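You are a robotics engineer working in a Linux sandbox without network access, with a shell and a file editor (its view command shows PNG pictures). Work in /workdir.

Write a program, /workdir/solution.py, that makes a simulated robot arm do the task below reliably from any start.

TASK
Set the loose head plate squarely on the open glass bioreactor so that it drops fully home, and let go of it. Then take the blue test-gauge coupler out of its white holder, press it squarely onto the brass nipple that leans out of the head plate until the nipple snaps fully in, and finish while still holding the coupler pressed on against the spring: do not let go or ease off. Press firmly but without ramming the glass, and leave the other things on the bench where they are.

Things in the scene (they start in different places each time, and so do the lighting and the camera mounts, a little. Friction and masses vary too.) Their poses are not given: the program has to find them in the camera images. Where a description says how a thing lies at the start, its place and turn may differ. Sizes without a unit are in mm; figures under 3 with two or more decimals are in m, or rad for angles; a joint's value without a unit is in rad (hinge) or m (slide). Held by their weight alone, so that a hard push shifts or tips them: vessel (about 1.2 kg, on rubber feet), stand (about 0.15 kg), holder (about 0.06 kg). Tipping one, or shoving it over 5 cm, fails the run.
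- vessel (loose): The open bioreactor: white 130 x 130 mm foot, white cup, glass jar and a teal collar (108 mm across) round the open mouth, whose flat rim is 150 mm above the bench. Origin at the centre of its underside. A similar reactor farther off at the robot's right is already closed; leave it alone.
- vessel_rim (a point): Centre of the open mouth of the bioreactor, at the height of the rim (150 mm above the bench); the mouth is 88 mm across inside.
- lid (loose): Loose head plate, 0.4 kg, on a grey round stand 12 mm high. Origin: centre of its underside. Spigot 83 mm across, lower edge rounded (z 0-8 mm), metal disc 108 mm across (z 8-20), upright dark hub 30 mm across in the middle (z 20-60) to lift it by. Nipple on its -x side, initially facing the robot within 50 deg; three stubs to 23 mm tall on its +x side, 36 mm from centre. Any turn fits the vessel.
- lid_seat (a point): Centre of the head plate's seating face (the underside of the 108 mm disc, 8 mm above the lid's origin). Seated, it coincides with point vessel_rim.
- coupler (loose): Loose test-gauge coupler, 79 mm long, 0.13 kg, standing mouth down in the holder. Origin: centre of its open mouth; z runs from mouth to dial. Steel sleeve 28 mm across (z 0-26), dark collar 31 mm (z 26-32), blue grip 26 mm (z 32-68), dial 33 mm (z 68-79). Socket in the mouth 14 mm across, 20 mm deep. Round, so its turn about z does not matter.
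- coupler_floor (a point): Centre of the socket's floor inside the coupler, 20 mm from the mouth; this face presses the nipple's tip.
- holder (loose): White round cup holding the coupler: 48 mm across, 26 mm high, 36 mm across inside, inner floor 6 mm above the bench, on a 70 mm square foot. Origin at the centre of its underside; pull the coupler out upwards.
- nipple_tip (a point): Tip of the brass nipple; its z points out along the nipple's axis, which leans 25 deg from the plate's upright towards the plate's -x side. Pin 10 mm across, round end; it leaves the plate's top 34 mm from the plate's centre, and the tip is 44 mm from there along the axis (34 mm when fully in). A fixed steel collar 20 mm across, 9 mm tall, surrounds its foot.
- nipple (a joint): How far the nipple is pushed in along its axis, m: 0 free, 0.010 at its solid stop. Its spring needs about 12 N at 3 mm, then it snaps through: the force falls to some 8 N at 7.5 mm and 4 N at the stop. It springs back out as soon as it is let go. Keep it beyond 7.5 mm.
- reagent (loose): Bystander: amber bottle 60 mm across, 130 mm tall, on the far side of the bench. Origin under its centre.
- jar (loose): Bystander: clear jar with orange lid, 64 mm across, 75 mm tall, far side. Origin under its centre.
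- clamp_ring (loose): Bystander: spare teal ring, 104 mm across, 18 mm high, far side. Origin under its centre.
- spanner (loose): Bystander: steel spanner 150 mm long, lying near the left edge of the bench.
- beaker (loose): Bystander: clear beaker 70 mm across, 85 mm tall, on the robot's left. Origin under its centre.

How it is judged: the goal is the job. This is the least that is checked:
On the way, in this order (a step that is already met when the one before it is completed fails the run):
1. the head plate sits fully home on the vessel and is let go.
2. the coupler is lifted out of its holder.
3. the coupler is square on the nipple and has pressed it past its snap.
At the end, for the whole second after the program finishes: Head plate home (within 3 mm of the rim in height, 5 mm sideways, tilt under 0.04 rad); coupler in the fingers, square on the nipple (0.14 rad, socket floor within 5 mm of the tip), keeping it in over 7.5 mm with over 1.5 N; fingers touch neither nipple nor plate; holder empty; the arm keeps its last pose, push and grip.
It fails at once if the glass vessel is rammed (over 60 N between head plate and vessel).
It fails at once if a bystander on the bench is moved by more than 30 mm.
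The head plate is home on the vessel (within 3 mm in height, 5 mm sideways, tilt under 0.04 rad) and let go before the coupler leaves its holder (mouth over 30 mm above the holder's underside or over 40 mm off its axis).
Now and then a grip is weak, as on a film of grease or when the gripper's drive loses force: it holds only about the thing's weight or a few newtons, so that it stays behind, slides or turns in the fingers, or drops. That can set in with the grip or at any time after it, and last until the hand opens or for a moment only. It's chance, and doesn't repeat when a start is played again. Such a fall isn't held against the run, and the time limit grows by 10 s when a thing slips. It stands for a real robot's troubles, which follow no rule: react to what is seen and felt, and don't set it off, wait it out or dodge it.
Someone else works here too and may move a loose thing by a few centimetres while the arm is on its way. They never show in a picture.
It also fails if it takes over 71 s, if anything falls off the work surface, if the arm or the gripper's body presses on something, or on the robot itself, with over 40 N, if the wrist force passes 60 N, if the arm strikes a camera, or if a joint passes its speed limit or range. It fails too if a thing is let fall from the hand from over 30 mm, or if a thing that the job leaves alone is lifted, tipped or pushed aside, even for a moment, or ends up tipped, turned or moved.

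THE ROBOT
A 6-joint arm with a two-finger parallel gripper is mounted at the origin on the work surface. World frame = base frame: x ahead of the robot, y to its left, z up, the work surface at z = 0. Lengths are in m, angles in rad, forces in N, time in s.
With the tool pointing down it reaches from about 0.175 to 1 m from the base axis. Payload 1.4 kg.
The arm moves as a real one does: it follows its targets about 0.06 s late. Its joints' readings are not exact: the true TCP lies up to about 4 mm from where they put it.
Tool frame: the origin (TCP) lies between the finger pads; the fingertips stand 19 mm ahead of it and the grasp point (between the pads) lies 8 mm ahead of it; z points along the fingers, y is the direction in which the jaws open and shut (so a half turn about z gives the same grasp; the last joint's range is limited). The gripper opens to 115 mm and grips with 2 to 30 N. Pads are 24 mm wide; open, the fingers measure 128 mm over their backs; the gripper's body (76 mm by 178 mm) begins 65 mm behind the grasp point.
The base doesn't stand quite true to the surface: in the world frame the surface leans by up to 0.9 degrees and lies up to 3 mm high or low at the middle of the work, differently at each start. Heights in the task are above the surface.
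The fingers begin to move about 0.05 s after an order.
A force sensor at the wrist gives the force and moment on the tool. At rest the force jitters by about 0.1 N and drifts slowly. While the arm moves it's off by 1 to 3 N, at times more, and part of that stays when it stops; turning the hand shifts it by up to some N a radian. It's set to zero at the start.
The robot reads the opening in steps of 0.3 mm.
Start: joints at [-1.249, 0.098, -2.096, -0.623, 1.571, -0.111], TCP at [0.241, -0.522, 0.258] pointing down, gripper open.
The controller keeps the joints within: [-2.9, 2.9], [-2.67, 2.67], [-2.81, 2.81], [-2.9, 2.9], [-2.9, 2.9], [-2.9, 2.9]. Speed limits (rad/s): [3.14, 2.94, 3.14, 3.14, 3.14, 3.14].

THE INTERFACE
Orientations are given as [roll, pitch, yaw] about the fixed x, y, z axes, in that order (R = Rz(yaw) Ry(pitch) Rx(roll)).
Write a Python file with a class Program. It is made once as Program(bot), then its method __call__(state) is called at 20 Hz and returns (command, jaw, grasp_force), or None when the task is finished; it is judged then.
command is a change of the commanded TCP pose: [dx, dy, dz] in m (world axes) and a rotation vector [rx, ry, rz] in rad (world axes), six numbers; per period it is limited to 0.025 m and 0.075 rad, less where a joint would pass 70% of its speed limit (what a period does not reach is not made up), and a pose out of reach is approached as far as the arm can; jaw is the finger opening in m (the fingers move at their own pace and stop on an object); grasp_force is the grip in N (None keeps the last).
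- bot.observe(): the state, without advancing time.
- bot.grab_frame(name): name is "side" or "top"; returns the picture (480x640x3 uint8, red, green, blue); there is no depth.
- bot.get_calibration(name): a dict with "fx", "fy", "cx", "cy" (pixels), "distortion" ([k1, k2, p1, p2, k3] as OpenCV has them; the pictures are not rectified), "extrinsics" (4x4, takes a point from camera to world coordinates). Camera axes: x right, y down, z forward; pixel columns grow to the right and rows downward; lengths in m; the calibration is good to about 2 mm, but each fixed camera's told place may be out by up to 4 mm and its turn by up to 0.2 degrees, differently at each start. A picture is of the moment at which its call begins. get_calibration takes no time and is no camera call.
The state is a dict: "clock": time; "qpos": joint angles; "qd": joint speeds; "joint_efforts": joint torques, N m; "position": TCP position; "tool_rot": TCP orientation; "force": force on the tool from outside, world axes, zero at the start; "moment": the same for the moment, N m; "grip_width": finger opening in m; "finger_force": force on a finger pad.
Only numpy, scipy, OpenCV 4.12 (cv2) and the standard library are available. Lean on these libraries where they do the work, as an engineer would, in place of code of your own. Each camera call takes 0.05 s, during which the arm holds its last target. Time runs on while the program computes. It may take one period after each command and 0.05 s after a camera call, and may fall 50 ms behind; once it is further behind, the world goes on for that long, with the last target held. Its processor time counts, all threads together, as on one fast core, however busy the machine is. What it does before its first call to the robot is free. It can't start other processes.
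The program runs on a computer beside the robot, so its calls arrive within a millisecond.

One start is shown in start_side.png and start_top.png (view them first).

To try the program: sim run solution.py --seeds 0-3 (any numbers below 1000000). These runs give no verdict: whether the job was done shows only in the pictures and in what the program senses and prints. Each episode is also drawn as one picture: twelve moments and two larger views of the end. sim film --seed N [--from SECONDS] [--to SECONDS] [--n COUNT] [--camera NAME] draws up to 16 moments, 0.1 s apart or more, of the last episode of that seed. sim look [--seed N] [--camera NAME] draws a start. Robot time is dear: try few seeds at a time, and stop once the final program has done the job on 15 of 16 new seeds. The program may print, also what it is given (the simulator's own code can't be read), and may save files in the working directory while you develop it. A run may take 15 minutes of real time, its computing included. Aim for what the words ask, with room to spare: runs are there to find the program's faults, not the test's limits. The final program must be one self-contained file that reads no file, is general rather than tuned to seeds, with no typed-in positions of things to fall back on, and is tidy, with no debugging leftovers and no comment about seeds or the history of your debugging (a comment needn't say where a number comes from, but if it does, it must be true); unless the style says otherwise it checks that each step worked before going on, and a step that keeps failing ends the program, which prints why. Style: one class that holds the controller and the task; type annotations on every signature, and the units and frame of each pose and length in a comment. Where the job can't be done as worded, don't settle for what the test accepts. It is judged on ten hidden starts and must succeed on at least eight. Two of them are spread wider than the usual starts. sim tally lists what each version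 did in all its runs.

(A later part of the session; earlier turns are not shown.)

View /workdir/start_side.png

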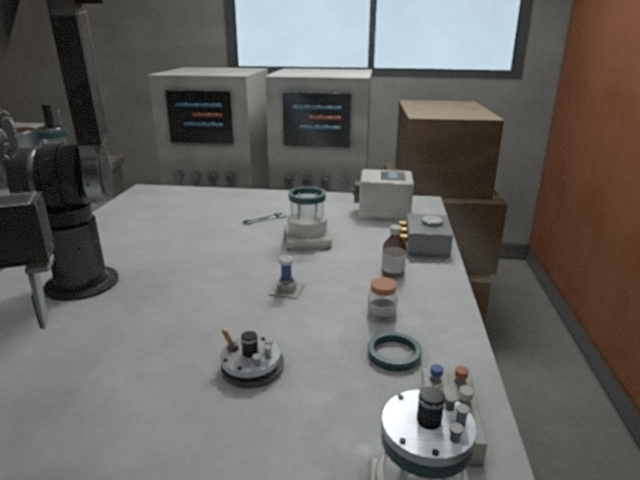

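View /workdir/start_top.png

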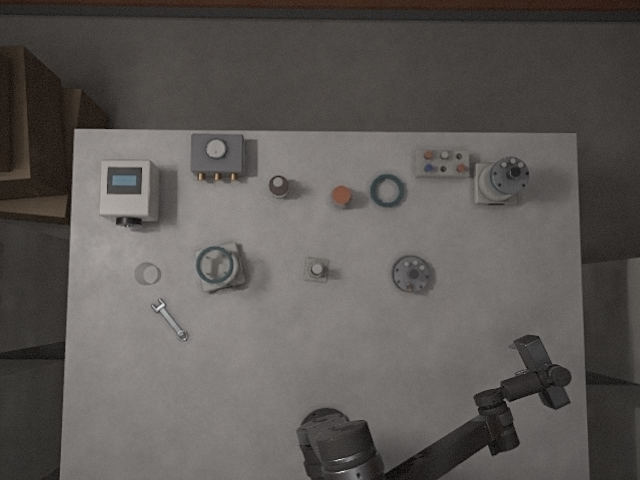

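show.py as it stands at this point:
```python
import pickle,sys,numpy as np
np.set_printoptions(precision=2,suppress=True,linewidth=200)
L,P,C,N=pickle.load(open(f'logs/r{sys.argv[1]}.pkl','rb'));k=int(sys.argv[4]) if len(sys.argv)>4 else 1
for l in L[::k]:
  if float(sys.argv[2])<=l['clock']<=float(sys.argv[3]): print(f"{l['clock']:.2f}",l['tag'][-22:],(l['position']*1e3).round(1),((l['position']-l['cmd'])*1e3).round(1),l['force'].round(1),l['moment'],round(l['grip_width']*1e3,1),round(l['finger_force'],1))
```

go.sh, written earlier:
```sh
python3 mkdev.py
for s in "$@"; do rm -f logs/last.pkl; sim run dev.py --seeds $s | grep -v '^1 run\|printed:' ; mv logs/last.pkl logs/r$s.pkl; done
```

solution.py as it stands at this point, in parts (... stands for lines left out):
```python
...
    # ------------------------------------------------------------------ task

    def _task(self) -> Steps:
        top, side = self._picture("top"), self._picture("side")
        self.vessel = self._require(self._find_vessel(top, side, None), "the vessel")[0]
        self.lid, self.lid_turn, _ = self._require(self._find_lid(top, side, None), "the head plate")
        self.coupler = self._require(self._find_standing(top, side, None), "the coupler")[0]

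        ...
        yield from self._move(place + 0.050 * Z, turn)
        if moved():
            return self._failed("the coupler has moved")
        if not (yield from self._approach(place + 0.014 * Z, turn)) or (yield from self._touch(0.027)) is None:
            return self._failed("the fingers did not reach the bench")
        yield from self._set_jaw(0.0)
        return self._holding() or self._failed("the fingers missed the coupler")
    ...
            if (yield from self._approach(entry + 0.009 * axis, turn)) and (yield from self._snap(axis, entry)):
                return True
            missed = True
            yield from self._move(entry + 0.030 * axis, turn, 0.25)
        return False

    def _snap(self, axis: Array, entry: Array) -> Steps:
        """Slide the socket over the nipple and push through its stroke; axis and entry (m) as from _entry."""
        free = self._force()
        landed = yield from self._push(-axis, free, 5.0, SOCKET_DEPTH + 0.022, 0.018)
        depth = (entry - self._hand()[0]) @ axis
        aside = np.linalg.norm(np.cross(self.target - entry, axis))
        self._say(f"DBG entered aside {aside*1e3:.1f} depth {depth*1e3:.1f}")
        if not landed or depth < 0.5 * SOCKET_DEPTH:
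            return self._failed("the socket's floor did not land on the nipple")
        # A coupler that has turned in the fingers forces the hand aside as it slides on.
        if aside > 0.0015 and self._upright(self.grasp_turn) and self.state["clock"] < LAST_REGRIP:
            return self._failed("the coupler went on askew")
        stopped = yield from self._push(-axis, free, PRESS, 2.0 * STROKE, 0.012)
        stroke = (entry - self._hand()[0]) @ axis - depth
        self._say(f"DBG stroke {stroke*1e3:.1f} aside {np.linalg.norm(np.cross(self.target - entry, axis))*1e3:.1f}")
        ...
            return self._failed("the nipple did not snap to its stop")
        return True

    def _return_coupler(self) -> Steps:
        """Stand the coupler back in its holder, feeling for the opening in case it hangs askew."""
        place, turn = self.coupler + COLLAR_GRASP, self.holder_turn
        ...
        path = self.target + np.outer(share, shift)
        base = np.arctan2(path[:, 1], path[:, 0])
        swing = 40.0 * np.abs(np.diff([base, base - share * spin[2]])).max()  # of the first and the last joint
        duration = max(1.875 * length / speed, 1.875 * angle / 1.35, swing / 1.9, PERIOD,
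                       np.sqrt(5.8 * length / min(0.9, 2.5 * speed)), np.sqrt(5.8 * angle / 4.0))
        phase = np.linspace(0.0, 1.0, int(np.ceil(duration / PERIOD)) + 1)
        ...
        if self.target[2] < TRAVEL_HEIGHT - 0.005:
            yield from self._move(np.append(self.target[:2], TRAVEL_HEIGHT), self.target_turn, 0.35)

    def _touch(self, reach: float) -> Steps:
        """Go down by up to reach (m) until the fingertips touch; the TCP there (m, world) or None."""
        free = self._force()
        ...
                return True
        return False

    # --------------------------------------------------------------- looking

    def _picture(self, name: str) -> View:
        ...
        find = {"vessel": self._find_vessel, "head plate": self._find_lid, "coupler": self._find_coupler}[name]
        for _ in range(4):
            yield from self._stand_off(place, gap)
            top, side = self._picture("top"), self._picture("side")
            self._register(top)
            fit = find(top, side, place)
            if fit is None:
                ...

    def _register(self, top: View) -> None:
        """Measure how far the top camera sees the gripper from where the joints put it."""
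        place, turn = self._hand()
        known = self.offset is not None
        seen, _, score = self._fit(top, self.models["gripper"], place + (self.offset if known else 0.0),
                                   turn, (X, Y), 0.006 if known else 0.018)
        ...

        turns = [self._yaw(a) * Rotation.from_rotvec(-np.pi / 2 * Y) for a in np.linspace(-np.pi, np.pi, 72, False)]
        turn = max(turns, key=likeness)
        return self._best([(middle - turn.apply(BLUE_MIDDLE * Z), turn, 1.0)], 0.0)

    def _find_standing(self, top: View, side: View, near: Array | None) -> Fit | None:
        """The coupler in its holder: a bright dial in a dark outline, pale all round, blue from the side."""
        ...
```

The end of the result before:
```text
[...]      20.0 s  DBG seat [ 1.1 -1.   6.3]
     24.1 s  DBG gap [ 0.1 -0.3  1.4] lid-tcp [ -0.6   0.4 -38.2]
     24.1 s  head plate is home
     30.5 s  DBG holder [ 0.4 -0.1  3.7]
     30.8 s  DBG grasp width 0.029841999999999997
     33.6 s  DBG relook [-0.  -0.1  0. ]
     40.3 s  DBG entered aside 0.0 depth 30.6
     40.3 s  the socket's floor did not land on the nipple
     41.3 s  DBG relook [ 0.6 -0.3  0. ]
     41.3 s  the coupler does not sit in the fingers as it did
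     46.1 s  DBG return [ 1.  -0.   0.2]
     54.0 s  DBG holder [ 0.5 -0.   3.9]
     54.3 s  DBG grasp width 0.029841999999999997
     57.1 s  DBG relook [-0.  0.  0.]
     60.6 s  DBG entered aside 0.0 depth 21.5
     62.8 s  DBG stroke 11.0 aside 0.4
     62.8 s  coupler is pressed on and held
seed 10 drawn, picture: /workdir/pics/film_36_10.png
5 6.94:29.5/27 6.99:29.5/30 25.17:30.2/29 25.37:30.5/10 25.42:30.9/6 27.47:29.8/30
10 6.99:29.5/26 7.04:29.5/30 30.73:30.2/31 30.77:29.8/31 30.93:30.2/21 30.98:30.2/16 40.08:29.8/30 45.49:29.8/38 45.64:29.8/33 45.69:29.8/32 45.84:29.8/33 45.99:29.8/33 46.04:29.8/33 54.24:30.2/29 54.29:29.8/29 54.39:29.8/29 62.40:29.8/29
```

```bash
cd /workdir; python3 - <<'E'
import pickle,numpy as np
np.set_printoptions(precision=2,suppress=True,linewidth=200)
for s in (7,5,10):
    L=pickle.load(open(f'logs/r{s}.pkl','rb'))[0];q=np.array([l['qpos'] for l in L]);l=max(L,key=lambda l:np.linalg.norm(l['force']));m=max(L,key=lambda l:abs(l['qd']).max())
    print(s,q.min(0),q.max(0),l['clock'],l['tag'],l['force'],m['tag'],m['qd'])
E
python3 show.py 7 33.2 34.4 2; python3 show.py 7 44.6 49 4
```

View /workdir/pics/film_34_7.png

View /workdir/pics/film_35_5.png

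```text
7 [-1.25 -1.01 -2.7  -1.4   1.49 -0.26] [ 0.36  0.71 -1.2   0.86  1.63  2.16] 33.925 _pick_coupler/_grip_lying/_touch [-21.18  -3.87  28.57] _press_coupler/_move [ 0.09  0.81  1.18  1.68 -0.09  0.11]
5 [-1.25 -0.77 -2.64 -1.34  1.57 -1.69] [ 0.3   0.51 -2.07 -0.3   2.01  0.51] 34.9083  [-6.5  -4.69 13.79] _press_coupler/_move [-1.31 -0.3  -0.22  0.12  0.71 -2.18]
10 [-1.25 -1.02 -2.7  -1.51  1.56 -0.3 ] [ 0.26  0.48 -2.06 -0.11  1.64  0.54] 45.5417 _return_coupler/_push [-3.31 -0.13 17.03] _pick_coupler/_grip_standing/_move [ 0.16  1.87  0.35 -1.45  0.    0.17]
33.27 ler/_grip_lying/_touch [498.1 185.1  32.5] [0.7 0.2 2.3] [ 0.2 -0.4  0.2] [0. 0. 0.] 60.0 0.0
33.38 ler/_grip_lying/_touch [497.9 185.   30.6] [0.5 0.1 1.8] [ 0.3 -0.3 -0.2] [0.01 0.   0.01] 60.0 0.0
33.48 ler/_grip_lying/_touch [497.5 184.9  28.5] [0.1 0.  1.1] [ 0.2 -0.3 -0.1] [-0.    0.01  0.  ] 60.0 0.0
33.58 ler/_grip_lying/_touch [497.5 184.9  27. ] [ 0.1 -0.   1. ] [ 0.1 -0.3 -0.1] [-0.    0.01 -0.01] 60.0 0.0
33.67 ler/_grip_lying/_touch [497.5 184.9  25.6] [ 0.1 -0.   1. ] [-0.1 -0.3  0. ] [-0.  0.  0.] 60.0 0.0
33.77 ler/_grip_lying/_touch [497.6 184.9  24.2] [ 0.2 -0.   1. ] [-0.1 -0.3  0.2] [-0.01  0.01 -0.01] 60.0 0.0
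33.88 ler/_grip_lying/_touch [497.7 184.9  23.1] [ 0.3 -0.   1.3] [-13.7  -2.6  19.1] [-0.56  1.92 -0.19] 60.0 9.6
33.98 ler/_grip_lying/_touch [497.7 184.9  23.1] [ 0.3 -0.   0.7] [-16.1  -2.9  23.9] [-0.64  2.25 -0.23] 59.7 12.0
34.08 ler/_grip_lying/_touch [497.7 184.9  23.2] [ 0.2 -0.   0.2] [-8.5 -1.1 12.3] [-0.22  1.2  -0.09] 60.0 6.2
34.17 ler/_grip_lying/_touch [497.6 184.9  23.3] [ 0.2 -0.  -0.3] [-2.3  0.1  4.2] [0.04 0.29 0.  ] 60.0 2.0
34.27 ler/_grip_lying/_touch [497.5 184.8  23.5] [ 0.1 -0.1 -0.7] [ 0.1 -0.3  0.3] [ 0.   -0.03 -0.  ] 60.0 0.1
34.38 p_lying/_set_jaw/_wait [497.5 184.8  23.9] [ 0.1 -0.1 -0.3] [-0.1 -0.3  0. ] [ 0.   -0.01 -0.  ] 56.6 0.0
44.73 ss_coupler/_snap/_push [535.3 253.8 238.4] [-0.4 -0.2  1.2] [ 0.1  0.4 -0.9] [ 0.3  -0.59 -0.02] 25.3 30.0
44.92 ss_coupler/_snap/_push [536.7 254.5 235.2] [-0.4 -0.1  1.2] [-0.   0.5 -0.7] [ 0.31 -0.58 -0.03] 25.3 30.0
45.12 ss_coupler/_snap/_push [537.6 254.9 233.1] [-0.1 -0.   0.8] [-2.3 -0.6  4.9] [-0.15  0.42 -0.04] 25.3 30.0
45.33 ss_coupler/_snap/_push [537.6 254.9 233.2] [-0.   0.   0.6] [-2.5 -0.7  4.9] [-0.16  0.43 -0.03] 25.3 30.0
45.52 ss_coupler/_snap/_push [537.6 254.9 233.1] [-0.5 -0.2  1.6] [-2.5 -0.7  5.1] [-0.17  0.46 -0.03] 25.3 30.0
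45.73 ss_coupler/_snap/_push [538.  255.1 232.3] [-0.7 -0.3  2.2] [-3.3 -1.   7.7] [-0.37  0.89 -0.05] 25.3 30.0
45.92 ss_coupler/_snap/_push [538.5 255.3 231.6] [-0.6 -0.3  2.5] [-3.2 -1.3  9.1] [-0.46  1.05 -0.01] 25.3 30.0
46.12 ss_coupler/_snap/_push [539.  255.6 230.9] [-0.6 -0.3  2.6] [-3.4 -1.3  9.6] [-0.51  1.13 -0.01] 25.3 30.0
46.33 ss_coupler/_snap/_push [539.5 255.8 230.2] [-0.6 -0.3  2.7] [-3.4 -1.3  9.3] [-0.5   1.12 -0.01] 25.3 30.0
46.52 ss_coupler/_snap/_push [540.  256.  229.3] [-0.6 -0.3  2.6] [-3.1 -1.3  8.8] [-0.46  1.02 -0.01] 25.3 30.0
46.73 ss_coupler/_snap/_push [540.5 256.3 228.1] [-0.6 -0.3  2.4] [-2.9 -1.2  7.7] [-0.35  0.83 -0.02] 25.3 30.0
46.92 ss_coupler/_snap/_push [541.2 256.6 226.5] [-0.5 -0.2  2.1] [-2.4 -0.6  5.5] [-0.2   0.48 -0.02] 25.3 30.0
47.12 ss_coupler/_snap/_push [542.  257.  224.5] [-0.4 -0.1  1.7] [-3.3 -0.9  8.4] [-0.41  0.97 -0.03] 25.3 30.0
47.33 ss_coupler/_snap/_push [542.5 257.2 224.4] [-0.4 -0.2  2.3] [-3.5 -1.4 11. ] [-0.59  1.31 -0.01] 25.3 30.0
47.52 ss_coupler/_snap/_push [543.1 257.5 224.3] [-0.2 -0.2  2.6] [-3.9 -1.5 12.6] [-0.73  1.59 -0.01] 25.3 30.0
47.73 ss_coupler/_snap/_push [543.5 257.7 224.3] [-0.3 -0.2  2.8] [-3.9 -1.7 13.3] [-0.8   1.71 -0.  ] 25.3 30.0
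47.92 ss_coupler/_snap/_push [543.9 257.8 224.2] [-0.3 -0.2  2.9] [-4.8 -2.  14. ] [-0.86  1.86  0.  ] 25.3 30.0
48.12 ss_coupler/_snap/_push [544.  257.9 224.2] [-0.5 -0.3  2.9] [-5.4 -2.2 14.3] [-0.9   1.97  0.01] 25.3 30.0
48.33  [544.1 257.9 224.3] [-0.5 -0.3  2.9] [-5.7 -2.4 14.5] [-0.93  2.01  0.  ] 25.3 30.0
48.52  [544.  257.9 224.3] [-0.5 -0.3  2.9] [-5.6 -2.5 14.4] [-0.94  2.01  0.01] 25.3 30.0
48.73  [544.  257.9 224.3] [-0.5 -0.3  2.9] [-5.7 -2.4 14.5] [-0.94  2.    0.01] 25.3 30.0
48.92  [544.  257.9 224.3] [-0.5 -0.3  2.9] [-5.6 -2.5 14.5] [-0.94  2.01  0.01] 25.3 30.0
```

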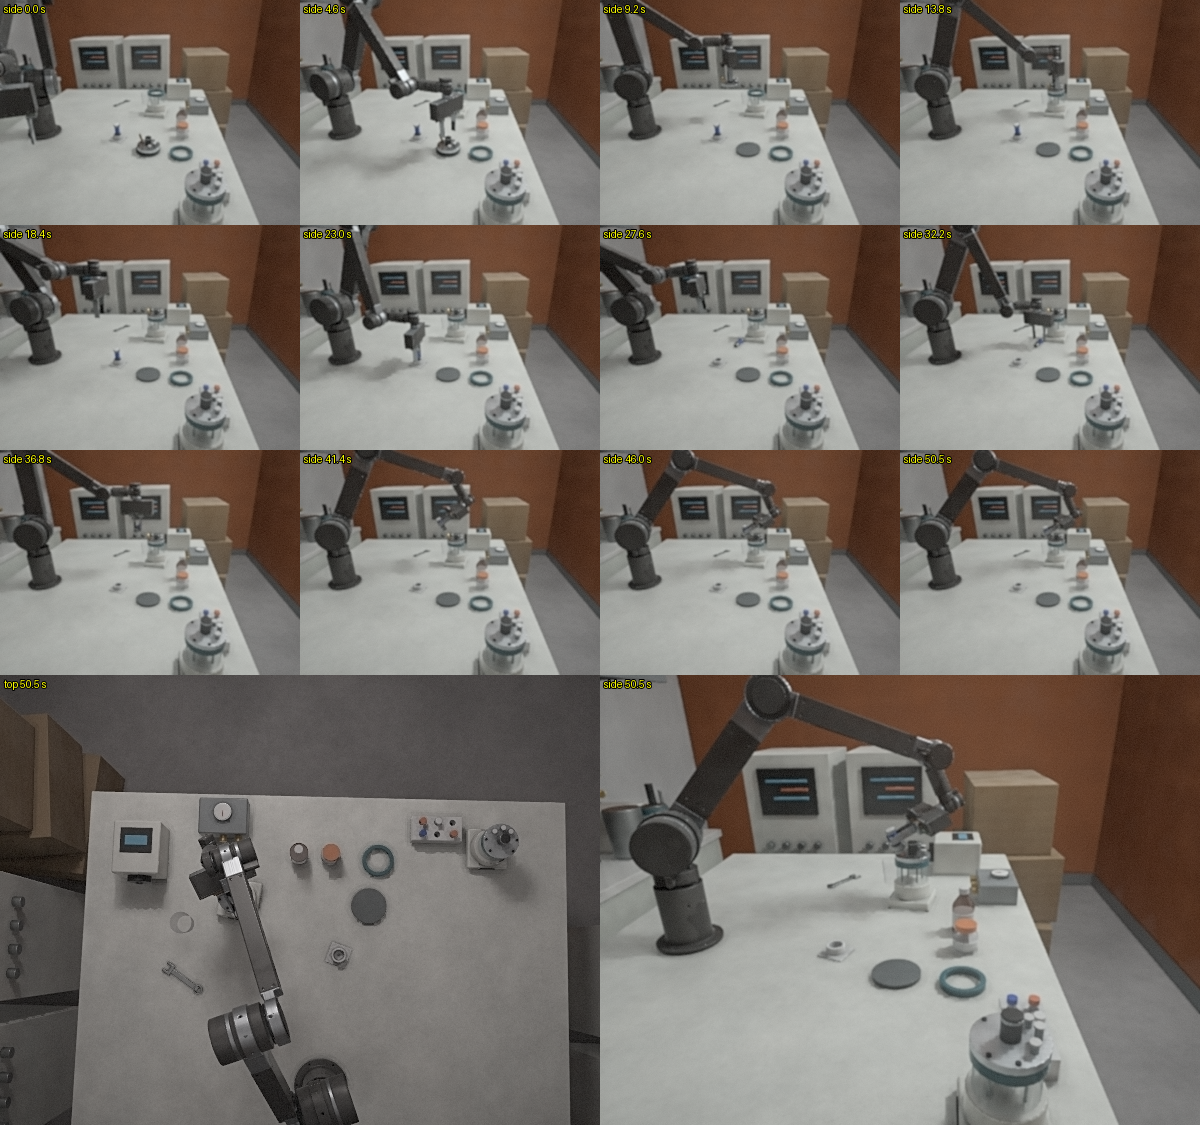

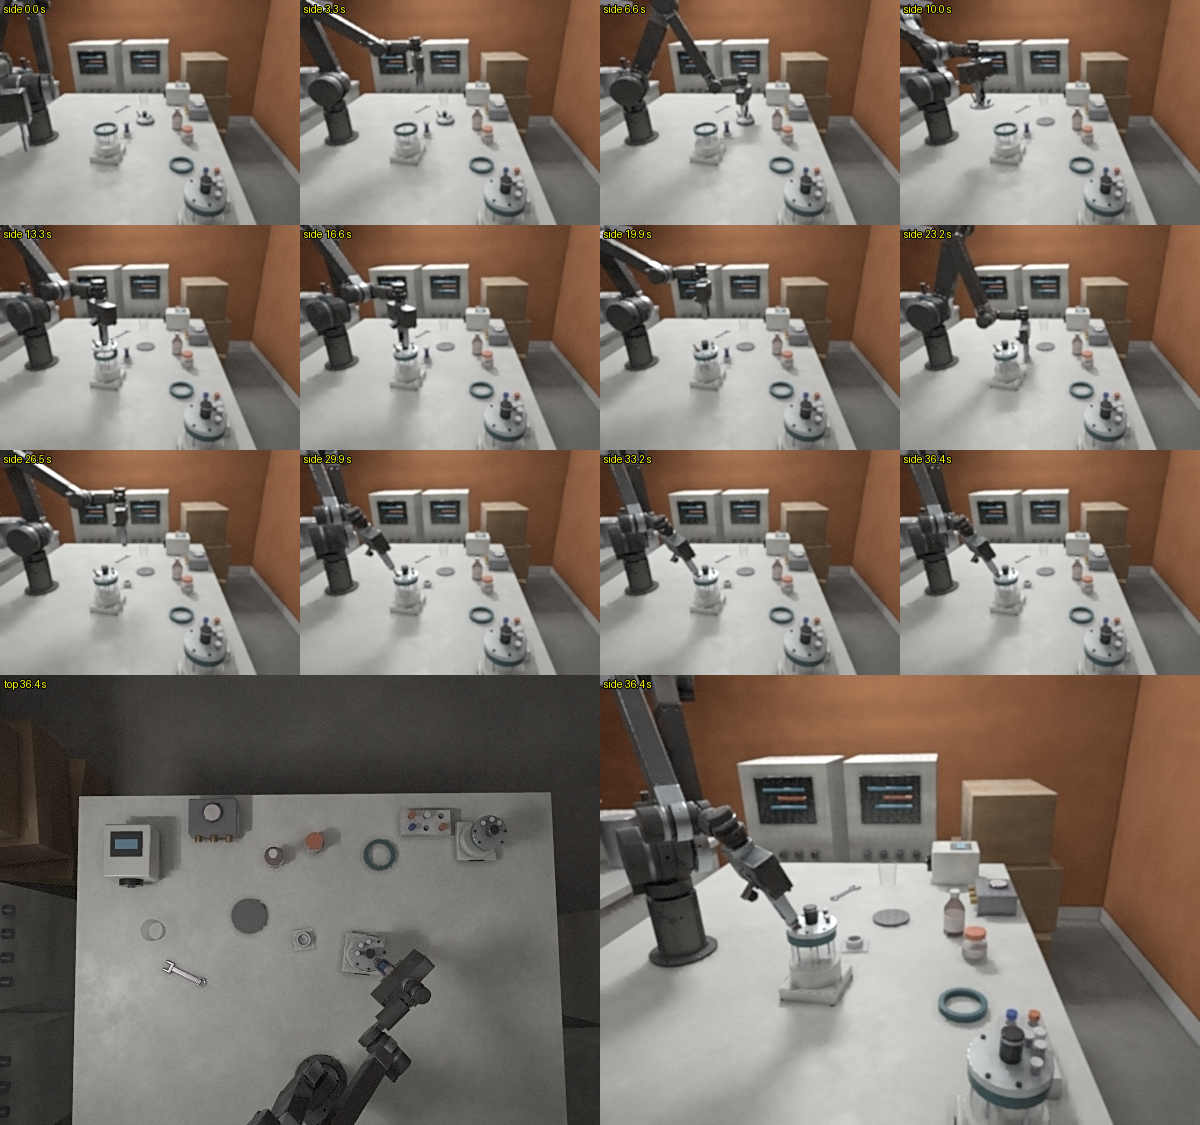

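```bash
cd /workdir; python3 - <<'E'
s=open('solution.py').read()
def cut(a,b,new):
    global s
    i=s.index(a);j=s.index(b,i);s=s[:i]+new+s[j:]
def rep(a,b):
    global s
    assert a in s,a
    s=s.replace(a,b)
rep('''            yield from self._move(entry + 0.030 * axis, turn, 0.25)
        return False
''','''            yield from self._move(entry + 0.030 * axis, turn, 0.25)
            if not self._holding() and self._upright(self.grasp_turn):
                yield from self._take_off_nipple()
                return self._failed("the coupler slipped out at the nipple")
        return self._failed("the coupler does not go onto the nipple")

    def _take_off_nipple(self) -> Steps:
        """Fetch a coupler that may have stayed behind on the nipple."""
        axis, turn, entry = self._entry()
        yield from self._set_jaw(0.050)
        if (yield from self._approach(entry - (SOCKET_DEPTH - 0.002) * axis, turn)):
            yield from self._set_jaw(0.0)
        if not self._holding():
            yield from self._set_jaw(0.050)
        yield from self._move(entry + 0.030 * axis, turn, 0.25)
''')
cut("        landed = yield from self._push(-axis","    def _return_coupler",'''        yield from self._push(-axis, free, 5.0, SOCKET_DEPTH + 0.006, 0.018)
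        if (entry - self._hand()[0]) @ axis < 0.5 * SOCKET_DEPTH:
            return self._failed("the nipple did not enter the socket")
        # A coupler that has turned in the fingers forces the hand aside as it slides on.
        aside = np.linalg.norm(np.cross(self.target - entry, axis))
        if aside > 0.0015 and self._upright(self.grasp_turn) and self.state["clock"] < LAST_REGRIP:
            return self._failed("the coupler went on askew")
        stroke = yield from self._push(-axis, free, PRESS, 3.0 * STROKE, 0.012)
        if stroke < 0.7 * STROKE or not self._holding():
            return self._failed("the nipple did not snap to its stop")
        self._say(f"gave {1000 * aside:.1f} mm sideways, went {1000 * stroke:.1f} mm under load, "
                  f"stopped {1000 * (entry - self._hand()[0]) @ axis:.1f} mm past the tip "
                  f"at {(self._force() - free) @ axis:.1f} N")
        return True

''')
cut("    def _touch(","    # --------------------------------------------------------------- looking",'''    def _touch(self, reach: float, speed: float = 0.014) -> Steps:
        """Go down at speed (m/s) by up to reach (m) until the fingertips touch; the TCP there (m, world) or None."""
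        free = self._force()
        for _ in range(int(reach / (speed * PERIOD))):
            yield from self._step(-speed * PERIOD * Z)
            if (self._force() - free)[2] > 3.0:
                touch = self._hand()[0]
                for _ in range(12):
                    yield from self._step(0.0003 * Z)
                    if (self._force() - free)[2] < 1.5:
                        break
                return touch
        return None

    def _push(self, direction: Array, free: Array, force: float, reach: float, speed: float) -> Steps:
        """Advance along direction (world) at speed (m/s), giving way sideways, until force (N) stops the hand.

        free is the sensor's reading without contact (N, world). Returns the way (m) made under
        load, or zero if the hand goes further than reach (m) or does not come to rest.
        """
        start, steady, depths, contact = self._hand()[0], 0, [], reach
        for _ in range(int((reach / speed + 3.0) / PERIOD)):
            felt = self._force() - free
            load = -felt @ direction
            sideways = felt + load * direction
            size = np.linalg.norm(sideways)
            give = sideways / (size + 1e-9) * np.clip(7e-5 * (size - 1.0), 0.0, 4e-4)
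            advance = speed * PERIOD if load < 1.5 else np.clip(4e-5 * (force - load), -0.001, speed * PERIOD)
            depths.append((self._hand()[0] - start) @ direction)
            if load > 3.0:
                contact = min(contact, depths[-1])
            steady = steady + 1 if -1.5 < load - force < 5.0 else 0
            if steady >= 6 and abs(depths[-1] - depths[-6]) < 0.0003:
                return depths[-1] - contact
            if depths[-1] > reach:
                break
            yield from self._step(advance * direction + give)
        return 0.0

''')
rep('''turn)) or (yield from self._touch(0.027)) is None:
            return self._failed("the fingers did not reach the bench")''','''turn)):
            return self._failed("the fingers landed on something beside the coupler")
        if (yield from self._touch(0.027, 0.008)) is None:
            return self._failed("the fingers did not reach the bench")''')
rep('''            top, side = self._picture("top"), self._picture("side")
            self._register(top)
''','''            side, top = self._picture("side"), self._picture("top")
            self._register(top)
''')
rep('''        place, turn = self._hand()
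        known''','''        self.state = self.bot.observe()
        place, turn = self._hand()
        known''')
rep("        return self._best([(middle - turn.apply(BLUE_MIDDLE * Z), turn, 1.0)], 0.0)\n","        return self._best([(middle - turn.apply(BLUE_MIDDLE * Z), turn, 1.0)], 0.0)\n")
rep("angle / 1.35","angle / 1.3")
s=''.join(l for l in s.splitlines(True) if 'DBG' not in l)
open('solution.py','w').write(s)
E
FAULT="('_snap',1.4,'open',9)" bash go.sh 4; cat solution.py
```

```text
seed 4: ran (59.58 s, 0.92 s of it while the program computed)
  peaks (forces smoothed over 0.04 s; joint_speed as a share of its limit): {'wrist_N': 24.09, 'joint_speed': 0.64}
     18.1 s  head plate is home
     32.8 s  the nipple did not snap to its stop
     36.3 s  the coupler slipped out at the nipple
     57.2 s  gave 0.2 mm sideways, went 11.7 mm under load, stopped 32.2 mm past the tip at 16.7 N
     57.2 s  coupler is pressed on and held
seed 4 drawn, picture: /workdir/pics/film_37_4.png
"""Seat the head plate on the bioreactor, then press the gauge coupler onto its nipple.

Things are found by matching drawn models to the pictures. The top camera gives
their places, measured against the gripper in the same picture so that camera and
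arm errors cancel. The side camera gives rough heights, and touch gives exact ones.

Units: m, rad, N, s, except that models are written in mm.
Frames: "world" is the base frame as the joints report it. "Hand" has its origin at
the TCP, z from the fingers up to the wrist and y along the jaws. A thing's own frame
is the one the task names; the vessel's is put at the centre of its rim.
"""
from __future__ import annotations

from typing import Any, Callable, Generator, Sequence

import cv2
import numpy as np
from scipy import ndimage
from scipy.optimize import least_squares
from scipy.spatial.transform import Rotation

Array = np.ndarray
View = tuple[Array, dict]                # picture, calibration
Prism = tuple[int, int, int, Array]      # drawing layer, side label, cap label, both outlines (m, own frame)
Model = list[Prism]
Fit = tuple[Array, Rotation, float]      # origin (m, world), turn (world), share of the edges explained
Command = tuple[Array, float, float]     # pose change (m, rad, world), jaw opening (m), grip (N)
Steps = Generator[Command, None, Any]

X, Y, Z = np.eye(3)
PERIOD = 0.05                            # s
MINIMUM_JERK = (6, -15, 10, 0, 0, 0)     # share of a move done, as a polynomial in its phase
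UNSEEN = 255                             # label of a region that a match leaves out
SEARCH_AREA = ((0.20, 0.85), (-0.48, 0.52))  # m, world x and y

# Sizes of the things, m, each in its own frame.
RIM_HEIGHT = 0.150                       # above the bench
STAND_HEIGHT = 0.012                     # above the bench
HOLDER_RIM, HOLDER_FLOOR = 0.026, 0.006  # above the bench
VESSEL_RADIUS = 0.055
SEAT, PLATE_TOP, HUB_TOP = 0.008, 0.020, 0.060
LEAN = np.radians(25.0)
NIPPLE_AXIS = np.array([-np.sin(LEAN), 0.0, np.cos(LEAN)])
NIPPLE_FOOT = np.array([-0.034, 0.0, PLATE_TOP])
NIPPLE_TIP = NIPPLE_FOOT + 0.044 * NIPPLE_AXIS
STROKE = 0.010
COUPLER_LENGTH, SOCKET_DEPTH, BLUE_MIDDLE = 0.079, 0.020, 0.050
LYING_HEIGHT = 0.016                     # of a fallen coupler's axis above the bench

# The hand.
FINGERTIP = 0.019                        # m ahead of the TCP
BODY_OUTLINE = (((-0.022, -0.089), (0.022, 0.089)),  # m, least and greatest hand x and y of the body
                ((-0.055, -0.020), (0.022, 0.020)))  # and of its bracket
COLLAR_GRASP = (HOLDER_RIM - HOLDER_FLOOR + FINGERTIP) * Z  # m, the TCP in the coupler's frame
TWIST_RANGE = (-2.8, 2.5)                # rad, hand yaw from facing outwards that the last joint allows
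GRIP = 30.0                              # N
HELD_WIDTH = (0.023, 0.034)              # m, opening on the hub or the coupler
PRESS = 17.0                             # N along the nipple, well over its spring's peak
TRAVEL_HEIGHT = 0.265                    # m, world z of the TCP
LAST_REGRIP = 46.0                       # s, after which a fresh grip might not finish in time


class Program:
    """The controller and the task, which runs as a generator of commands."""

    def __init__(self, bot: Any) -> None:
        cv2.setNumThreads(1)
        self.bot = bot
        self.models = self._build_models()
        self.cameras = {name: bot.get_calibration(name) for name in ("top", "side")}
        self.state = bot.observe()
        self.target, self.target_turn = self._hand()  # commanded hand pose (m, world)
        self.jaw = 0.070                              # m
        self.offset: Array | None = None              # top camera's view minus world (m)
        self.vessel_offset = self.offset              # the same, as measured beside the vessel (m)
        self.vessel = np.zeros(3)                     # centre of the rim (m, world)
        self.lid = np.zeros(3)                        # origin of the head plate (m, world)
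        self.lid_turn = Rotation.identity()           # world
        self.coupler = np.zeros(3)                    # its mouth in the holder (m, world)
        self.holder_turn = Rotation.identity()        # of the hand at the holder (world)
        self.hang = 0.0                               # from the TCP down to the held plate's origin (m)
        self.grasp = COLLAR_GRASP                     # TCP in the held coupler's frame (m)
        self.grasp_turn = Rotation.identity()         # hand in the held coupler's frame
        self.disturbed = False                        # whether the coupler may be out of its holder
        self.last_held = self.target                  # TCP when last holding something (m, world)
        self.steps = self._task()

    def __call__(self, state: dict) -> Command | None:
        self.state = state
        if self.jaw == 0.0 and self._holding():
            self.last_held = self._hand()[0]
        try:
            return next(self.steps, None)
        except RuntimeError as reason:
            self._say(f"giving up: {reason}")
            return None

    def _say(self, text: str) -> None:
        print(f"{self.state['clock']:5.1f} s  {text}")

    # ------------------------------------------------------------------ task

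    def _task(self) -> Steps:
        top, side = self._picture("top"), self._picture("side")
        self.vessel = self._require(self._find_vessel(top, side, None), "the vessel")[0]
        self.lid, self.lid_turn, _ = self._require(self._find_lid(top, side, None), "the head plate")
        self.coupler = self._require(self._find_standing(top, side, None), "the coupler")[0]

        for _ in range(5):
            if (yield from self._pick_lid()) and (yield from self._lower_lid()) and (yield from self._release_lid()):
                break
        else:
            raise RuntimeError("the head plate would not go home")
        self._say("head plate is home")

        for _ in range(5):
            if (yield from self._pick_coupler()) and (yield from self._press_coupler()):
                self._say("coupler is pressed on and held")
                return
            if self.jaw == 0.0 and self._holding():
                if not self._upright(self.grasp_turn):
                    break
                yield from self._return_coupler()
        raise RuntimeError("the coupler would not go onto the nipple")

    @staticmethod
    def _require(fit: Fit | None, name: str) -> Fit:
        if fit is None:
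            raise RuntimeError(f"cannot see {name}")
        return fit

    def _failed(self, why: str) -> bool:
        self._say(why)
        return False

    def _pick_lid(self) -> Steps:
        """Lift the head plate by its hub from wherever it lies; True if it is held."""
        self.jaw = 0.070
        self.lid, self.lid_turn, moved = yield from self._inspect("head plate", self.lid, 0.105)
        grasp = self.lid + (PLATE_TOP + 0.014 + FINGERTIP) * Z
        yield from self._move(grasp + 0.045 * Z, self.lid_turn)
        if moved():
            return self._failed("the head plate has been moved")
        if not (yield from self._approach(grasp, self.lid_turn)):
            return self._failed("the fingers landed on something beside the hub")
        if moved():
            return self._failed("the head plate has been moved")
        yield from self._set_jaw(0.0)
        if not self._holding():
            return self._failed("the fingers missed the hub")
        self.hang = self._hand()[0][2] - self.lid[2]
        yield from self._rise()
        return self._holding() or self._failed("the head plate slipped out")

    def _lower_lid(self) -> Steps:
        """Lower the held plate into the vessel's mouth; False if it falls on the way."""
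        stuck_at = None
        for _ in range(4):
            yield from self._stand_off(self.vessel, 0.130)
            if not self._holding():
                break
            self.vessel, _, moved = yield from self._inspect("vessel", self.vessel, 0.130)
            home, turn = self.vessel + (self.hang - SEAT) * Z, self._seating_turn()
            yield from self._move(home + 0.040 * Z, turn)
            if self._holding() and not moved():
                yield from self._approach(home + 0.034 * Z, turn)
                yield from self._push(-Z, self._force(), 6.0, 0.055, 0.025)
                high = (self._hand()[0] - home)[2] > 0.0045
                # Stopping high twice at the same place means that the plate hangs low in the fingers.
                again = stuck_at is not None and np.linalg.norm(stuck_at - self.vessel) < 0.005
                if self._holding() and (again or not high):
                    return True
                stuck_at = self.vessel
            if not self._holding():
                break
            self._say("the head plate did not drop into the mouth")
        else:
            raise RuntimeError("the head plate does not go into the mouth")
        self.lid = self.last_held * (X + Y)
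        return self._failed("the head plate fell")

    def _seating_turn(self) -> Rotation:
        """The plate's turn (world): nipple towards the robot, or to the side where the elbow cannot fold that far."""
        aside = np.interp(np.hypot(*self.vessel[:2]), (0.40, 0.58), (1.4, 0.0))
        return self._facing(self.vessel) * self._yaw(-np.copysign(aside, self.vessel[1]))

    def _release_lid(self) -> Steps:
        """Let go, feel the height of the plate's top and look at it; True if it is home."""
        yield from self._set_jaw(0.044)
        touch = yield from self._touch(0.035)
        self.lid, self.lid_turn, _ = yield from self._inspect("head plate", self.vessel - SEAT * Z, 0.105)
        if touch is None or abs(self.lid[2] + SEAT - self.vessel[2]) > 0.004:
            return self._failed("the head plate is not home")
        self.lid = self._on_sight_line(self.lid, touch[2] - FINGERTIP - PLATE_TOP)
        self.vessel, self.vessel_offset = self.lid + SEAT * Z, self.offset
        return True

    def _pick_coupler(self) -> Steps:
        """Lift the coupler from its holder, or from the bench if it has fallen; True if it is held."""
        self.jaw = 0.060
        origin, turn, moved = yield from self._inspect("coupler", self.coupler, 0.300 if self.disturbed else 0.075)
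        grip = self._grip_standing if self._upright(turn) else self._grip_lying
        gripped = yield from grip(origin, turn, moved)
        if gripped:
            self.disturbed = True
        else:
            yield from self._set_jaw(0.060)
        yield from self._rise()
        if not self._upright(turn):
            yield from self._move(self.target, self._facing(self.target))
        return gripped and (self._holding() or self._failed("the coupler slipped out"))

    def _grip_standing(self, origin: Array, _: Rotation, moved: Callable[[], bool]) -> Steps:
        """Grip the coupler at origin (m, world) by its collar, fingertips on the holder, dial behind the pads."""
        self.coupler = origin
        turn = max((self._facing(origin) * self._yaw(a) for a in (0.0, 0.5, -0.5, 1.0, -1.0, 1.5)),
                   key=lambda turn: min(self._clearance(origin, turn), 0.050))
        self.grasp, self.grasp_turn, self.holder_turn = COLLAR_GRASP, Rotation.identity(), turn
        place = origin + COLLAR_GRASP
        yield from self._move(place + 0.088 * Z, turn)
        if moved():
            return self._failed("the coupler has been moved")
        if not (yield from self._approach(place + 0.014 * Z, turn)):
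            return self._failed("the fingers landed on the coupler")
        if moved():
            return self._failed("the coupler has been moved")
        self.jaw = 0.039
        touch = yield from self._touch(0.027)
        if touch is None or moved():
            return self._failed("the fingers did not find the holder")
        self.coupler = origin + (touch - place) * Z
        yield from self._set_jaw(0.0)
        return self._holding() or self._failed("the fingers missed the coupler")

    def _grip_lying(self, origin: Array, turn: Rotation, moved: Callable[[], bool]) -> Steps:
        """Grip the fallen coupler, at a pose (m, world), across its blue grip, fingertips on the bench."""
        self._say("the coupler lies on the bench")
        self.grasp = np.array([FINGERTIP - LYING_HEIGHT, 0.0, BLUE_MIDDLE])
        self.grasp_turn = Rotation.from_rotvec(np.pi / 2 * Y)
        place = origin + turn.apply(self.grasp)
        facing = self._facing(place)
        twist = (facing.inv() * turn * self.grasp_turn).as_rotvec()[2]
        turn = facing * self._yaw(np.clip(twist, *TWIST_RANGE))
        if self._clearance(place, turn) < 0.003:
            raise RuntimeError("the coupler lies too close to the vessel")
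        yield from self._move(np.append(place[:2], TRAVEL_HEIGHT), facing * self._yaw(twist / 2))
        yield from self._move(place + 0.050 * Z, turn)
        if moved():
            return self._failed("the coupler has moved")
        if not (yield from self._approach(place + 0.014 * Z, turn)):
            return self._failed("the fingers landed on something beside the coupler")
        if (yield from self._touch(0.027, 0.008)) is None:
            return self._failed("the fingers did not reach the bench")
        yield from self._set_jaw(0.0)
        return self._holding() or self._failed("the fingers missed the coupler")

    def _press_coupler(self) -> Steps:
        """Press the held coupler on until the nipple is at its stop; True if it stays there."""
        missed = False
        for _ in range(5):
            if self._upright(self.grasp_turn):
                axis, turn, entry = self._entry()
                yield from self._move(entry + 0.030 * axis, turn)
                yield from self._wait(4)
            else:
                yield from self._stand_off(self.lid, 0.125)
            if not self._holding():
                return self._failed("the coupler fell")
            if self._follow_lid() > 0.008:
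                self._say("the vessel has been moved")
                missed = False
                continue
            if missed and self._upright(self.grasp_turn):
                return self._failed("the coupler does not sit in the fingers as it did")
            axis, turn, entry = self._entry()
            yield from self._move(entry + 0.030 * axis, turn)
            if (yield from self._approach(entry + 0.009 * axis, turn)) and (yield from self._snap(axis, entry)):
                return True
< truncated lines 287-581 >
...    break
        return self._best(fits, 0.42) or (None if near is None else self._find_lid(top, side, None))

    def _find_coupler(self, top: View, side: View, _: Array) -> Fit | None:
        """The coupler, standing about where its holder was, or lying anywhere if it may have fallen."""
        return (self._find_lying(top) if self.disturbed else None) or self._find_standing(top, side, self.coupler)

    def _find_lying(self, top: View) -> Fit | None:
        """A fallen coupler: its blue grip shows from above, with the dark collar and shiny sleeve at one end."""
        grid = self._grid(LYING_HEIGHT, None)
        blue = self._blueness(self._sample(top, grid))
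        patch = cv2.GaussianBlur(blue, (0, 0), 4.0) * (np.linalg.norm((grid - self.last_held)[..., :2], axis=-1) < 0.3)
        if patch.max() < 0.10:
            return None
        peak = self._peaks(patch, grid, 1)[0]
        middle = grid[(blue > 0.5 * patch.max()) & (np.linalg.norm(grid - peak, axis=-1) < 0.030)].mean(0)

        def grey(turn: Rotation, along: tuple[float, float], aside: Sequence[float]) -> float:
            points = [[(0.0, y, z - BLUE_MIDDLE) for y in aside] for z in np.linspace(*along, 5)]
            return float(self._sample(top, np.array(points) @ turn.as_matrix().T + middle).mean())

        def likeness(turn: Rotation) -> float:
            stripe = grey(turn, (0.004, 0.023), (-0.002, 0.002)) - grey(turn, (0.004, 0.023), (-0.011, 0.011))
            collar = grey(turn, (0.069, 0.073), (-0.008, 0.0, 0.008)) - grey(turn, (0.027, 0.031), (-0.008, 0.0, 0.008))
            outline = grey(turn, (0.036, 0.064), (-0.018, 0.018)) - grey(turn, (0.036, 0.064), (-0.010, 0.010))
            return stripe + collar + outline

        turns = [self._yaw(a) * Rotation.from_rotvec(-np.pi / 2 * Y) for a in np.linspace(-np.pi, np.pi, 72, False)]
        turn = max(turns, key=likeness)
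        return self._best([(middle - turn.apply(BLUE_MIDDLE * Z), turn, 1.0)], 0.0)

    def _find_standing(self, top: View, side: View, near: Array | None) -> Fit | None:
        """The coupler in its holder: a bright dial in a dark outline, pale all round, blue from the side."""
        grid = self._grid(HOLDER_FLOOR + COUPLER_LENGTH, near)
        response = self._correlate(self._sample(top, grid).mean(-1), (0.014, 0.019, 0.024), (1, 0, 0.6))
        circle = np.array([self._yaw(a).apply(X) for a in np.linspace(-np.pi, np.pi, 24)])
        fits = []
        for dial in self._peaks(response, grid, 6 if near is None else 3):
            origin, turn, score = self._fit(top, self.models["coupler"], dial - COUPLER_LENGTH * Z,
                                            Rotation.identity(), (X, Y), 0.004)
            middle = origin + 0.050 * Z
            close, far = np.median(self._sample(top, middle + np.array([0.025 * circle, 0.055 * circle])), axis=(1, 2))
            colour = self._sample(side, middle + np.array([0.005 * circle, 0.012 * circle]))
            blue = np.percentile(self._blueness(colour), 75)
            fits.append((origin, turn, score + blue + 3.0 * min(close / far - 0.75, 0.0)))
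        return self._best(fits, 0.45)

    def _best(self, fits: Sequence[Fit], least: float) -> Fit | None:
        """The best of some fits in the top picture, in the world frame; None if it scores under least."""
        origin, turn, score = max(fits, key=lambda fit: fit[2])
        if score < least:
            return None
        return origin - (0.0 if self.offset is None else self.offset), turn, score

    # ------------------------------------------------------- coarse detection

    @staticmethod
    def _grid(height: float, near: Array | None) -> Array:
        """Points 2.5 mm apart at height (m, world): round near (m, world), or over the whole search area."""
        spans = SEARCH_AREA if near is None else [(centre - 0.10, centre + 0.10) for centre in near[:2]]
        x, y = np.meshgrid(*(np.arange(*span, 0.0025) for span in spans), indexing="ij")
        return np.stack([x, y, np.full_like(x, height)], axis=-1)

    def _sample(self, view: View, grid: Array) -> Array:
        """The picture's colours at a two-dimensional array of points (m, world)."""
        pixels = self._project(view[1], grid).astype(np.float32)
        return cv2.remap(view[0], pixels, None, cv2.INTER_LINEAR, borderMode=cv2.BORDER_REPLICATE)

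    @staticmethod
    def _blueness(colours: Array) -> Array:
        return (colours[..., 2] - colours[..., :2].max(-1)) / (colours.mean(-1) + 20.0)

    @staticmethod
    def _correlate(plan: Array, radii: Sequence[float], levels: Sequence[float]) -> Array:
        """Correlation of a plan with concentric bands of the given outer radii (m) and levels."""
        half = int(radii[-1] / 0.0025)
        radius = 0.0025 * np.hypot(*np.mgrid[-half:half + 1, -half:half + 1])
        bands = np.take(np.float32(levels), np.searchsorted(radii, radius), mode="clip")
        padded = np.pad(plan, half, mode="edge").astype(np.float32)
        padded += np.indices(padded.shape).sum(0) % 2 * 0.3 * padded.std()  # keeps blank areas from scoring
        return cv2.matchTemplate(padded, cv2.GaussianBlur(bands, (0, 0), 0.8), cv2.TM_CCOEFF_NORMED)

    def _peaks(self, response: Array, grid: Array, count: int) -> Array:
        """The grid points (m, world) of the strongest separate responses."""
        peak = response == ndimage.maximum_filter(response, 13)
        return grid[peak][np.argsort(-response[peak])[:count]]

    # --------------------------------------------------------- model matching

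    @staticmethod
    def _cylinder(layer: int, side: int, cap: int, base: Sequence[float], length: float,
                  diameter: float, axis: Array = Z) -> Prism:
        """Sizes in mm, own frame; axis lies in the x-z plane. A negative side label makes a bore."""
        angle = np.linspace(0.0, 2.0 * np.pi, 32, endpoint=False)[:, None]
        ring = np.add(base, (diameter / 2 - 0.3) * (np.cos(angle) * Y + np.sin(angle) * np.cross(Y, axis)))
        return layer, side, cap, np.stack([ring, ring + length * axis]) / 1000.0

    @staticmethod
    def _box(layer: int, side: int, cap: int, low: Sequence[float], high: Sequence[float]) -> Prism:
        """Opposite corners in mm, own frame."""
        corners = [(low[0], low[1]), (high[0], low[1]), (high[0], high[1]), (low[0], high[1])]
        ends = [[(x, y, z) for x, y in corners for _ in range(8)] for z in (low[2], high[2])]
        return layer, side, cap, np.array(ends) / 1000.0

    def _build_models(self) -> dict[str, Model]:
        """The shapes to match (mm, own frames). Faces that share a label share a colour."""
        cylinder, box = self._cylinder, self._box
        foot = 1000.0 * NIPPLE_FOOT
        plate = [cylinder(1, 3, 4, (0, 0, 8), 12, 108),
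                 cylinder(3, 5, 5, (0, 0, 20), 32, 30), cylinder(3, 6, 6, (0, 0, 52), 3.5, 30),
                 cylinder(3, 5, 7, (0, 0, 55.5), 4.5, 30),
                 cylinder(2, 8, 8, foot, 9, 20, NIPPLE_AXIS),
                 cylinder(3, 9, 9, foot + 9 * NIPPLE_AXIS, 33, 10, NIPPLE_AXIS)]
        plate += [cylinder(2, 10, 10, (47 * np.cos(a), 47 * np.sin(a), 20), 3, 7.5)  # bolts
                  for a in (-2.3, -1.5, 1.5, 2.3)]
        plate += [cylinder(3, 11, 12, (36 * np.cos(a), 36 * np.sin(a), 20), height, 14)  # stubs
                  for a, height in ((-0.75, 17), (0.0, 23), (0.75, 17))]
        coupler = [cylinder(2, 1, 1, (0, 0, 20), 6, 28), cylinder(3, 2, 2, (0, 0, 26), 6, 31),
                   cylinder(4, 3, 3, (0, 0, 32), 36, 26), cylinder(5, 4, 5, (0, 0, 68), 11, 33),
                   cylinder(6, 6, 6, (0, 0, 78), 1, 29)]
        return {
            "head plate": plate + [cylinder(0, 1, 2, (0, 0, -12), 12, 116)],
            "seated head plate": plate + [cylinder(0, 1, 1, (0, 0, -8), 16, 108)],
            "vessel": [cylinder(0, 1, 2, (0, 0, -16), 16, 108), cylinder(1, -3, 4, (0, 0, -16), 16, 88)],
            "coupler": coupler + [cylinder(0, 7, 8, (0, 0, -2), 22, 48), cylinder(1, 9, 9, (0, 0, 19), 1, 36)],
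            "gripper": [box(0, 1, 2, (-20.6, -88.5, 77), (20.6, 88.5, 148)),
                        box(1, 3, 3, (-19.6, -83, 147.9), (19.6, 0, 148)),
                        box(1, 4, 4, (-19.6, 0, 147.9), (19.6, 83, 148)),
                        cylinder(2, 5, 6, (0, 0, 148), 75, 47.5),
                        box(3, UNSEEN, UNSEEN, (-120, -42, 148), (-5, 42, 223))],
        }

    @staticmethod
    def _project(camera: dict, points: Array) -> Array:
        """Pixels of points (m, world), in an array of any shape."""
        pose = np.asarray(camera["extrinsics"])
        local = (points - pose[:3, 3]) @ pose[:3, :3]
        ray = local[..., :2] / local[..., 2:]
        ray = ray * (1.0 + camera["distortion"][0] * (ray ** 2).sum(-1, keepdims=True))
        return ray * [camera["fx"], camera["fy"]] + [camera["cx"], camera["cy"]]

    def _draw(self, model: Model, camera: dict, origin: Array, turn: Rotation, corner: Array, size: Array) -> Array:
        """Labels of a model at a pose (m, world) in a window (pixels), four samples to a pixel's side."""
        points = np.array([prism[3] for prism in model]) @ turn.as_matrix().T + origin
        pixels = np.round(((self._project(camera, points) - corner + 0.5) * 4 - 0.5) * 16).astype(np.int32)
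        distance = np.linalg.norm(points[:, 0, :, :2].mean(1) - camera["extrinsics"][:2, 3], axis=1).round(4)
        labels = np.zeros(4 * size[::-1], np.uint8)
        for i in sorted(range(len(model)), key=lambda i: (model[i][0], -distance[i])):
            _, side, cap, _ = model[i]
            if side < 0:
                cv2.fillConvexPoly(labels, pixels[i, 1], -side, shift=4)
                area, through = cv2.intersectConvexConvex(*pixels[i].astype(np.float32))
                if area > 0:
                    cv2.fillConvexPoly(labels, through.astype(np.int32), cap, shift=4)
            else:
                cv2.fillConvexPoly(labels, cv2.convexHull(pixels[i].reshape(-1, 2)), side, shift=4)
                cv2.fillConvexPoly(labels, pixels[i, 1], cap, shift=4)
        return labels

    @staticmethod
    def _edges(image: Array, blur: float) -> Array:
        """Band-pass an image that is first blurred by blur (pixels)."""
        return cv2.GaussianBlur(image, (0, 0), blur) - cv2.GaussianBlur(image, (0, 0), np.hypot(blur, 2.0))

    def _window(self, camera: dict, model: Model, origin: Array, turn: Rotation) -> tuple[Array, Array, Array]:
        """Corner, size (pixels) and mask of the window round a model at a pose (m, world)."""
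        points = np.concatenate([prism[3] for prism in model if prism[1] != UNSEEN]).reshape(-1, 3)
        pixels = self._project(camera, turn.apply(points) + origin)
        corner = np.floor(pixels.min(0) - 5).astype(int)
        size = np.ceil(pixels.max(0) + 5).astype(int) - corner
        labels = self._draw(model, camera, origin, turn, corner, size)[2::4, 2::4]
        return corner, size, ndimage.binary_dilation(labels > 0, iterations=3) & (labels != UNSEEN)

    def _patch(self, image: Array, corner: Array, size: Array) -> Array:
        """The edges in a window (pixels) of a picture."""
        return self._edges(cv2.getRectSubPix(image, tuple(size), tuple(corner + (size - 1) / 2)), 0.5)

    def _faces(self, model: Model, camera: dict, origin: Array, turn: Rotation, corner: Array, size: Array) -> Array:
        """The edges that each label of a model at a pose (m, world) would make in a window (pixels)."""
        solid = [prism for prism in model if prism[1] != UNSEEN]
        count = 1 + max(max(abs(prism[1]), prism[2]) for prism in solid)
        labels = self._draw(solid, camera, origin, turn, corner, size)
        cell = count * np.arange(size.prod()).reshape(size[1], 1, size[0], 1)
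        cover = np.bincount((cell + labels.reshape(size[1], 4, size[0], 4)).ravel(), minlength=count * size.prod())
        return self._edges(cover.reshape(size[1], size[0], count).astype(np.float32), 0.9)[..., 1:]

    def _comparer(self, view: View, model: Model, origin: Array, turn: Rotation) -> Callable[[Array, Rotation], Array]:
        """A function of a pose near this one (m, world): the edges that the best colouring leaves unexplained."""
        corner, size, mask = self._window(view[1], model, origin, turn)
        seen = self._patch(view[0], corner, size)[mask]
        seen /= np.linalg.norm(seen) + 1e-9

        def compare(origin: Array, turn: Rotation) -> Array:
            faces = self._faces(model, view[1], origin, turn, corner, size)[mask]
            colours = np.linalg.solve(faces.T @ faces + np.eye(faces.shape[1]), faces.T @ seen)
            return (seen - faces @ colours).ravel()
        return compare

    def _slide(self, view: View, model: Model, origin: Array, turn: Rotation, axes: Array, reach: float) -> Array:
        """The best origin (m, world), to a pixel, within about reach (m) along two axes (world)."""
        image, camera = view
        corner, size, mask = self._window(camera, model, origin, turn)
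        pixels_per_m = (self._project(camera, origin + 0.001 * axes) - self._project(camera, origin)).T / 0.001
        span = int(np.ceil(reach * np.abs(pixels_per_m).max()))
        seen = self._patch(image, corner - span, size + 2 * span)
        faces = self._faces(model, camera, origin, turn, corner, size) * mask[..., None]
        basis, weight, _ = np.linalg.svd(faces.reshape(-1, faces.shape[-1]), full_matrices=False)
        explained = sum(cv2.matchTemplate(channel, face.reshape(mask.shape), cv2.TM_CCORR) ** 2
                        for face in basis.T[weight > 2.0] for channel in cv2.split(seen))
        total = cv2.matchTemplate((seen ** 2).sum(-1), mask.astype(np.float32), cv2.TM_CCORR)
        best = cv2.minMaxLoc(explained / (total + 1.0))[3]
        return origin + np.linalg.solve(pixels_per_m, np.subtract(best, span)) @ axes

    def _fit(self, view: View, model: Model, origin: Array, turn: Rotation, axes: Sequence[Array],
             reach: float, pivot: Array | None = None) -> Fit:
        """Fit a model's pose (m, world): within reach (m) along two axes, and about pivot if given (world)."""
        axes = np.array(axes)
        origin = self._slide(view, model, origin, turn, axes, reach)
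        compare = self._comparer(view, model, origin, turn)

        def pose(steps: Array) -> tuple[Array, Rotation]:
            spin = np.zeros(3) if pivot is None else 0.02 * steps[2] * pivot
            return origin + 0.0007 * steps[:2] @ axes, Rotation.from_rotvec(spin) * turn

        def residual(steps: Array) -> Array:
            return compare(*pose(steps))

        def slope(steps: Array) -> Array:
            return np.array([residual(steps + unit) - residual(steps - unit) for unit in np.eye(len(steps))]).T / 2

        result = least_squares(residual, np.zeros(2 if pivot is None else 3), slope, method="lm", max_nfev=6, ftol=1e-3)
        return *pose(result.x), 1.0 - 2.0 * result.cost
```

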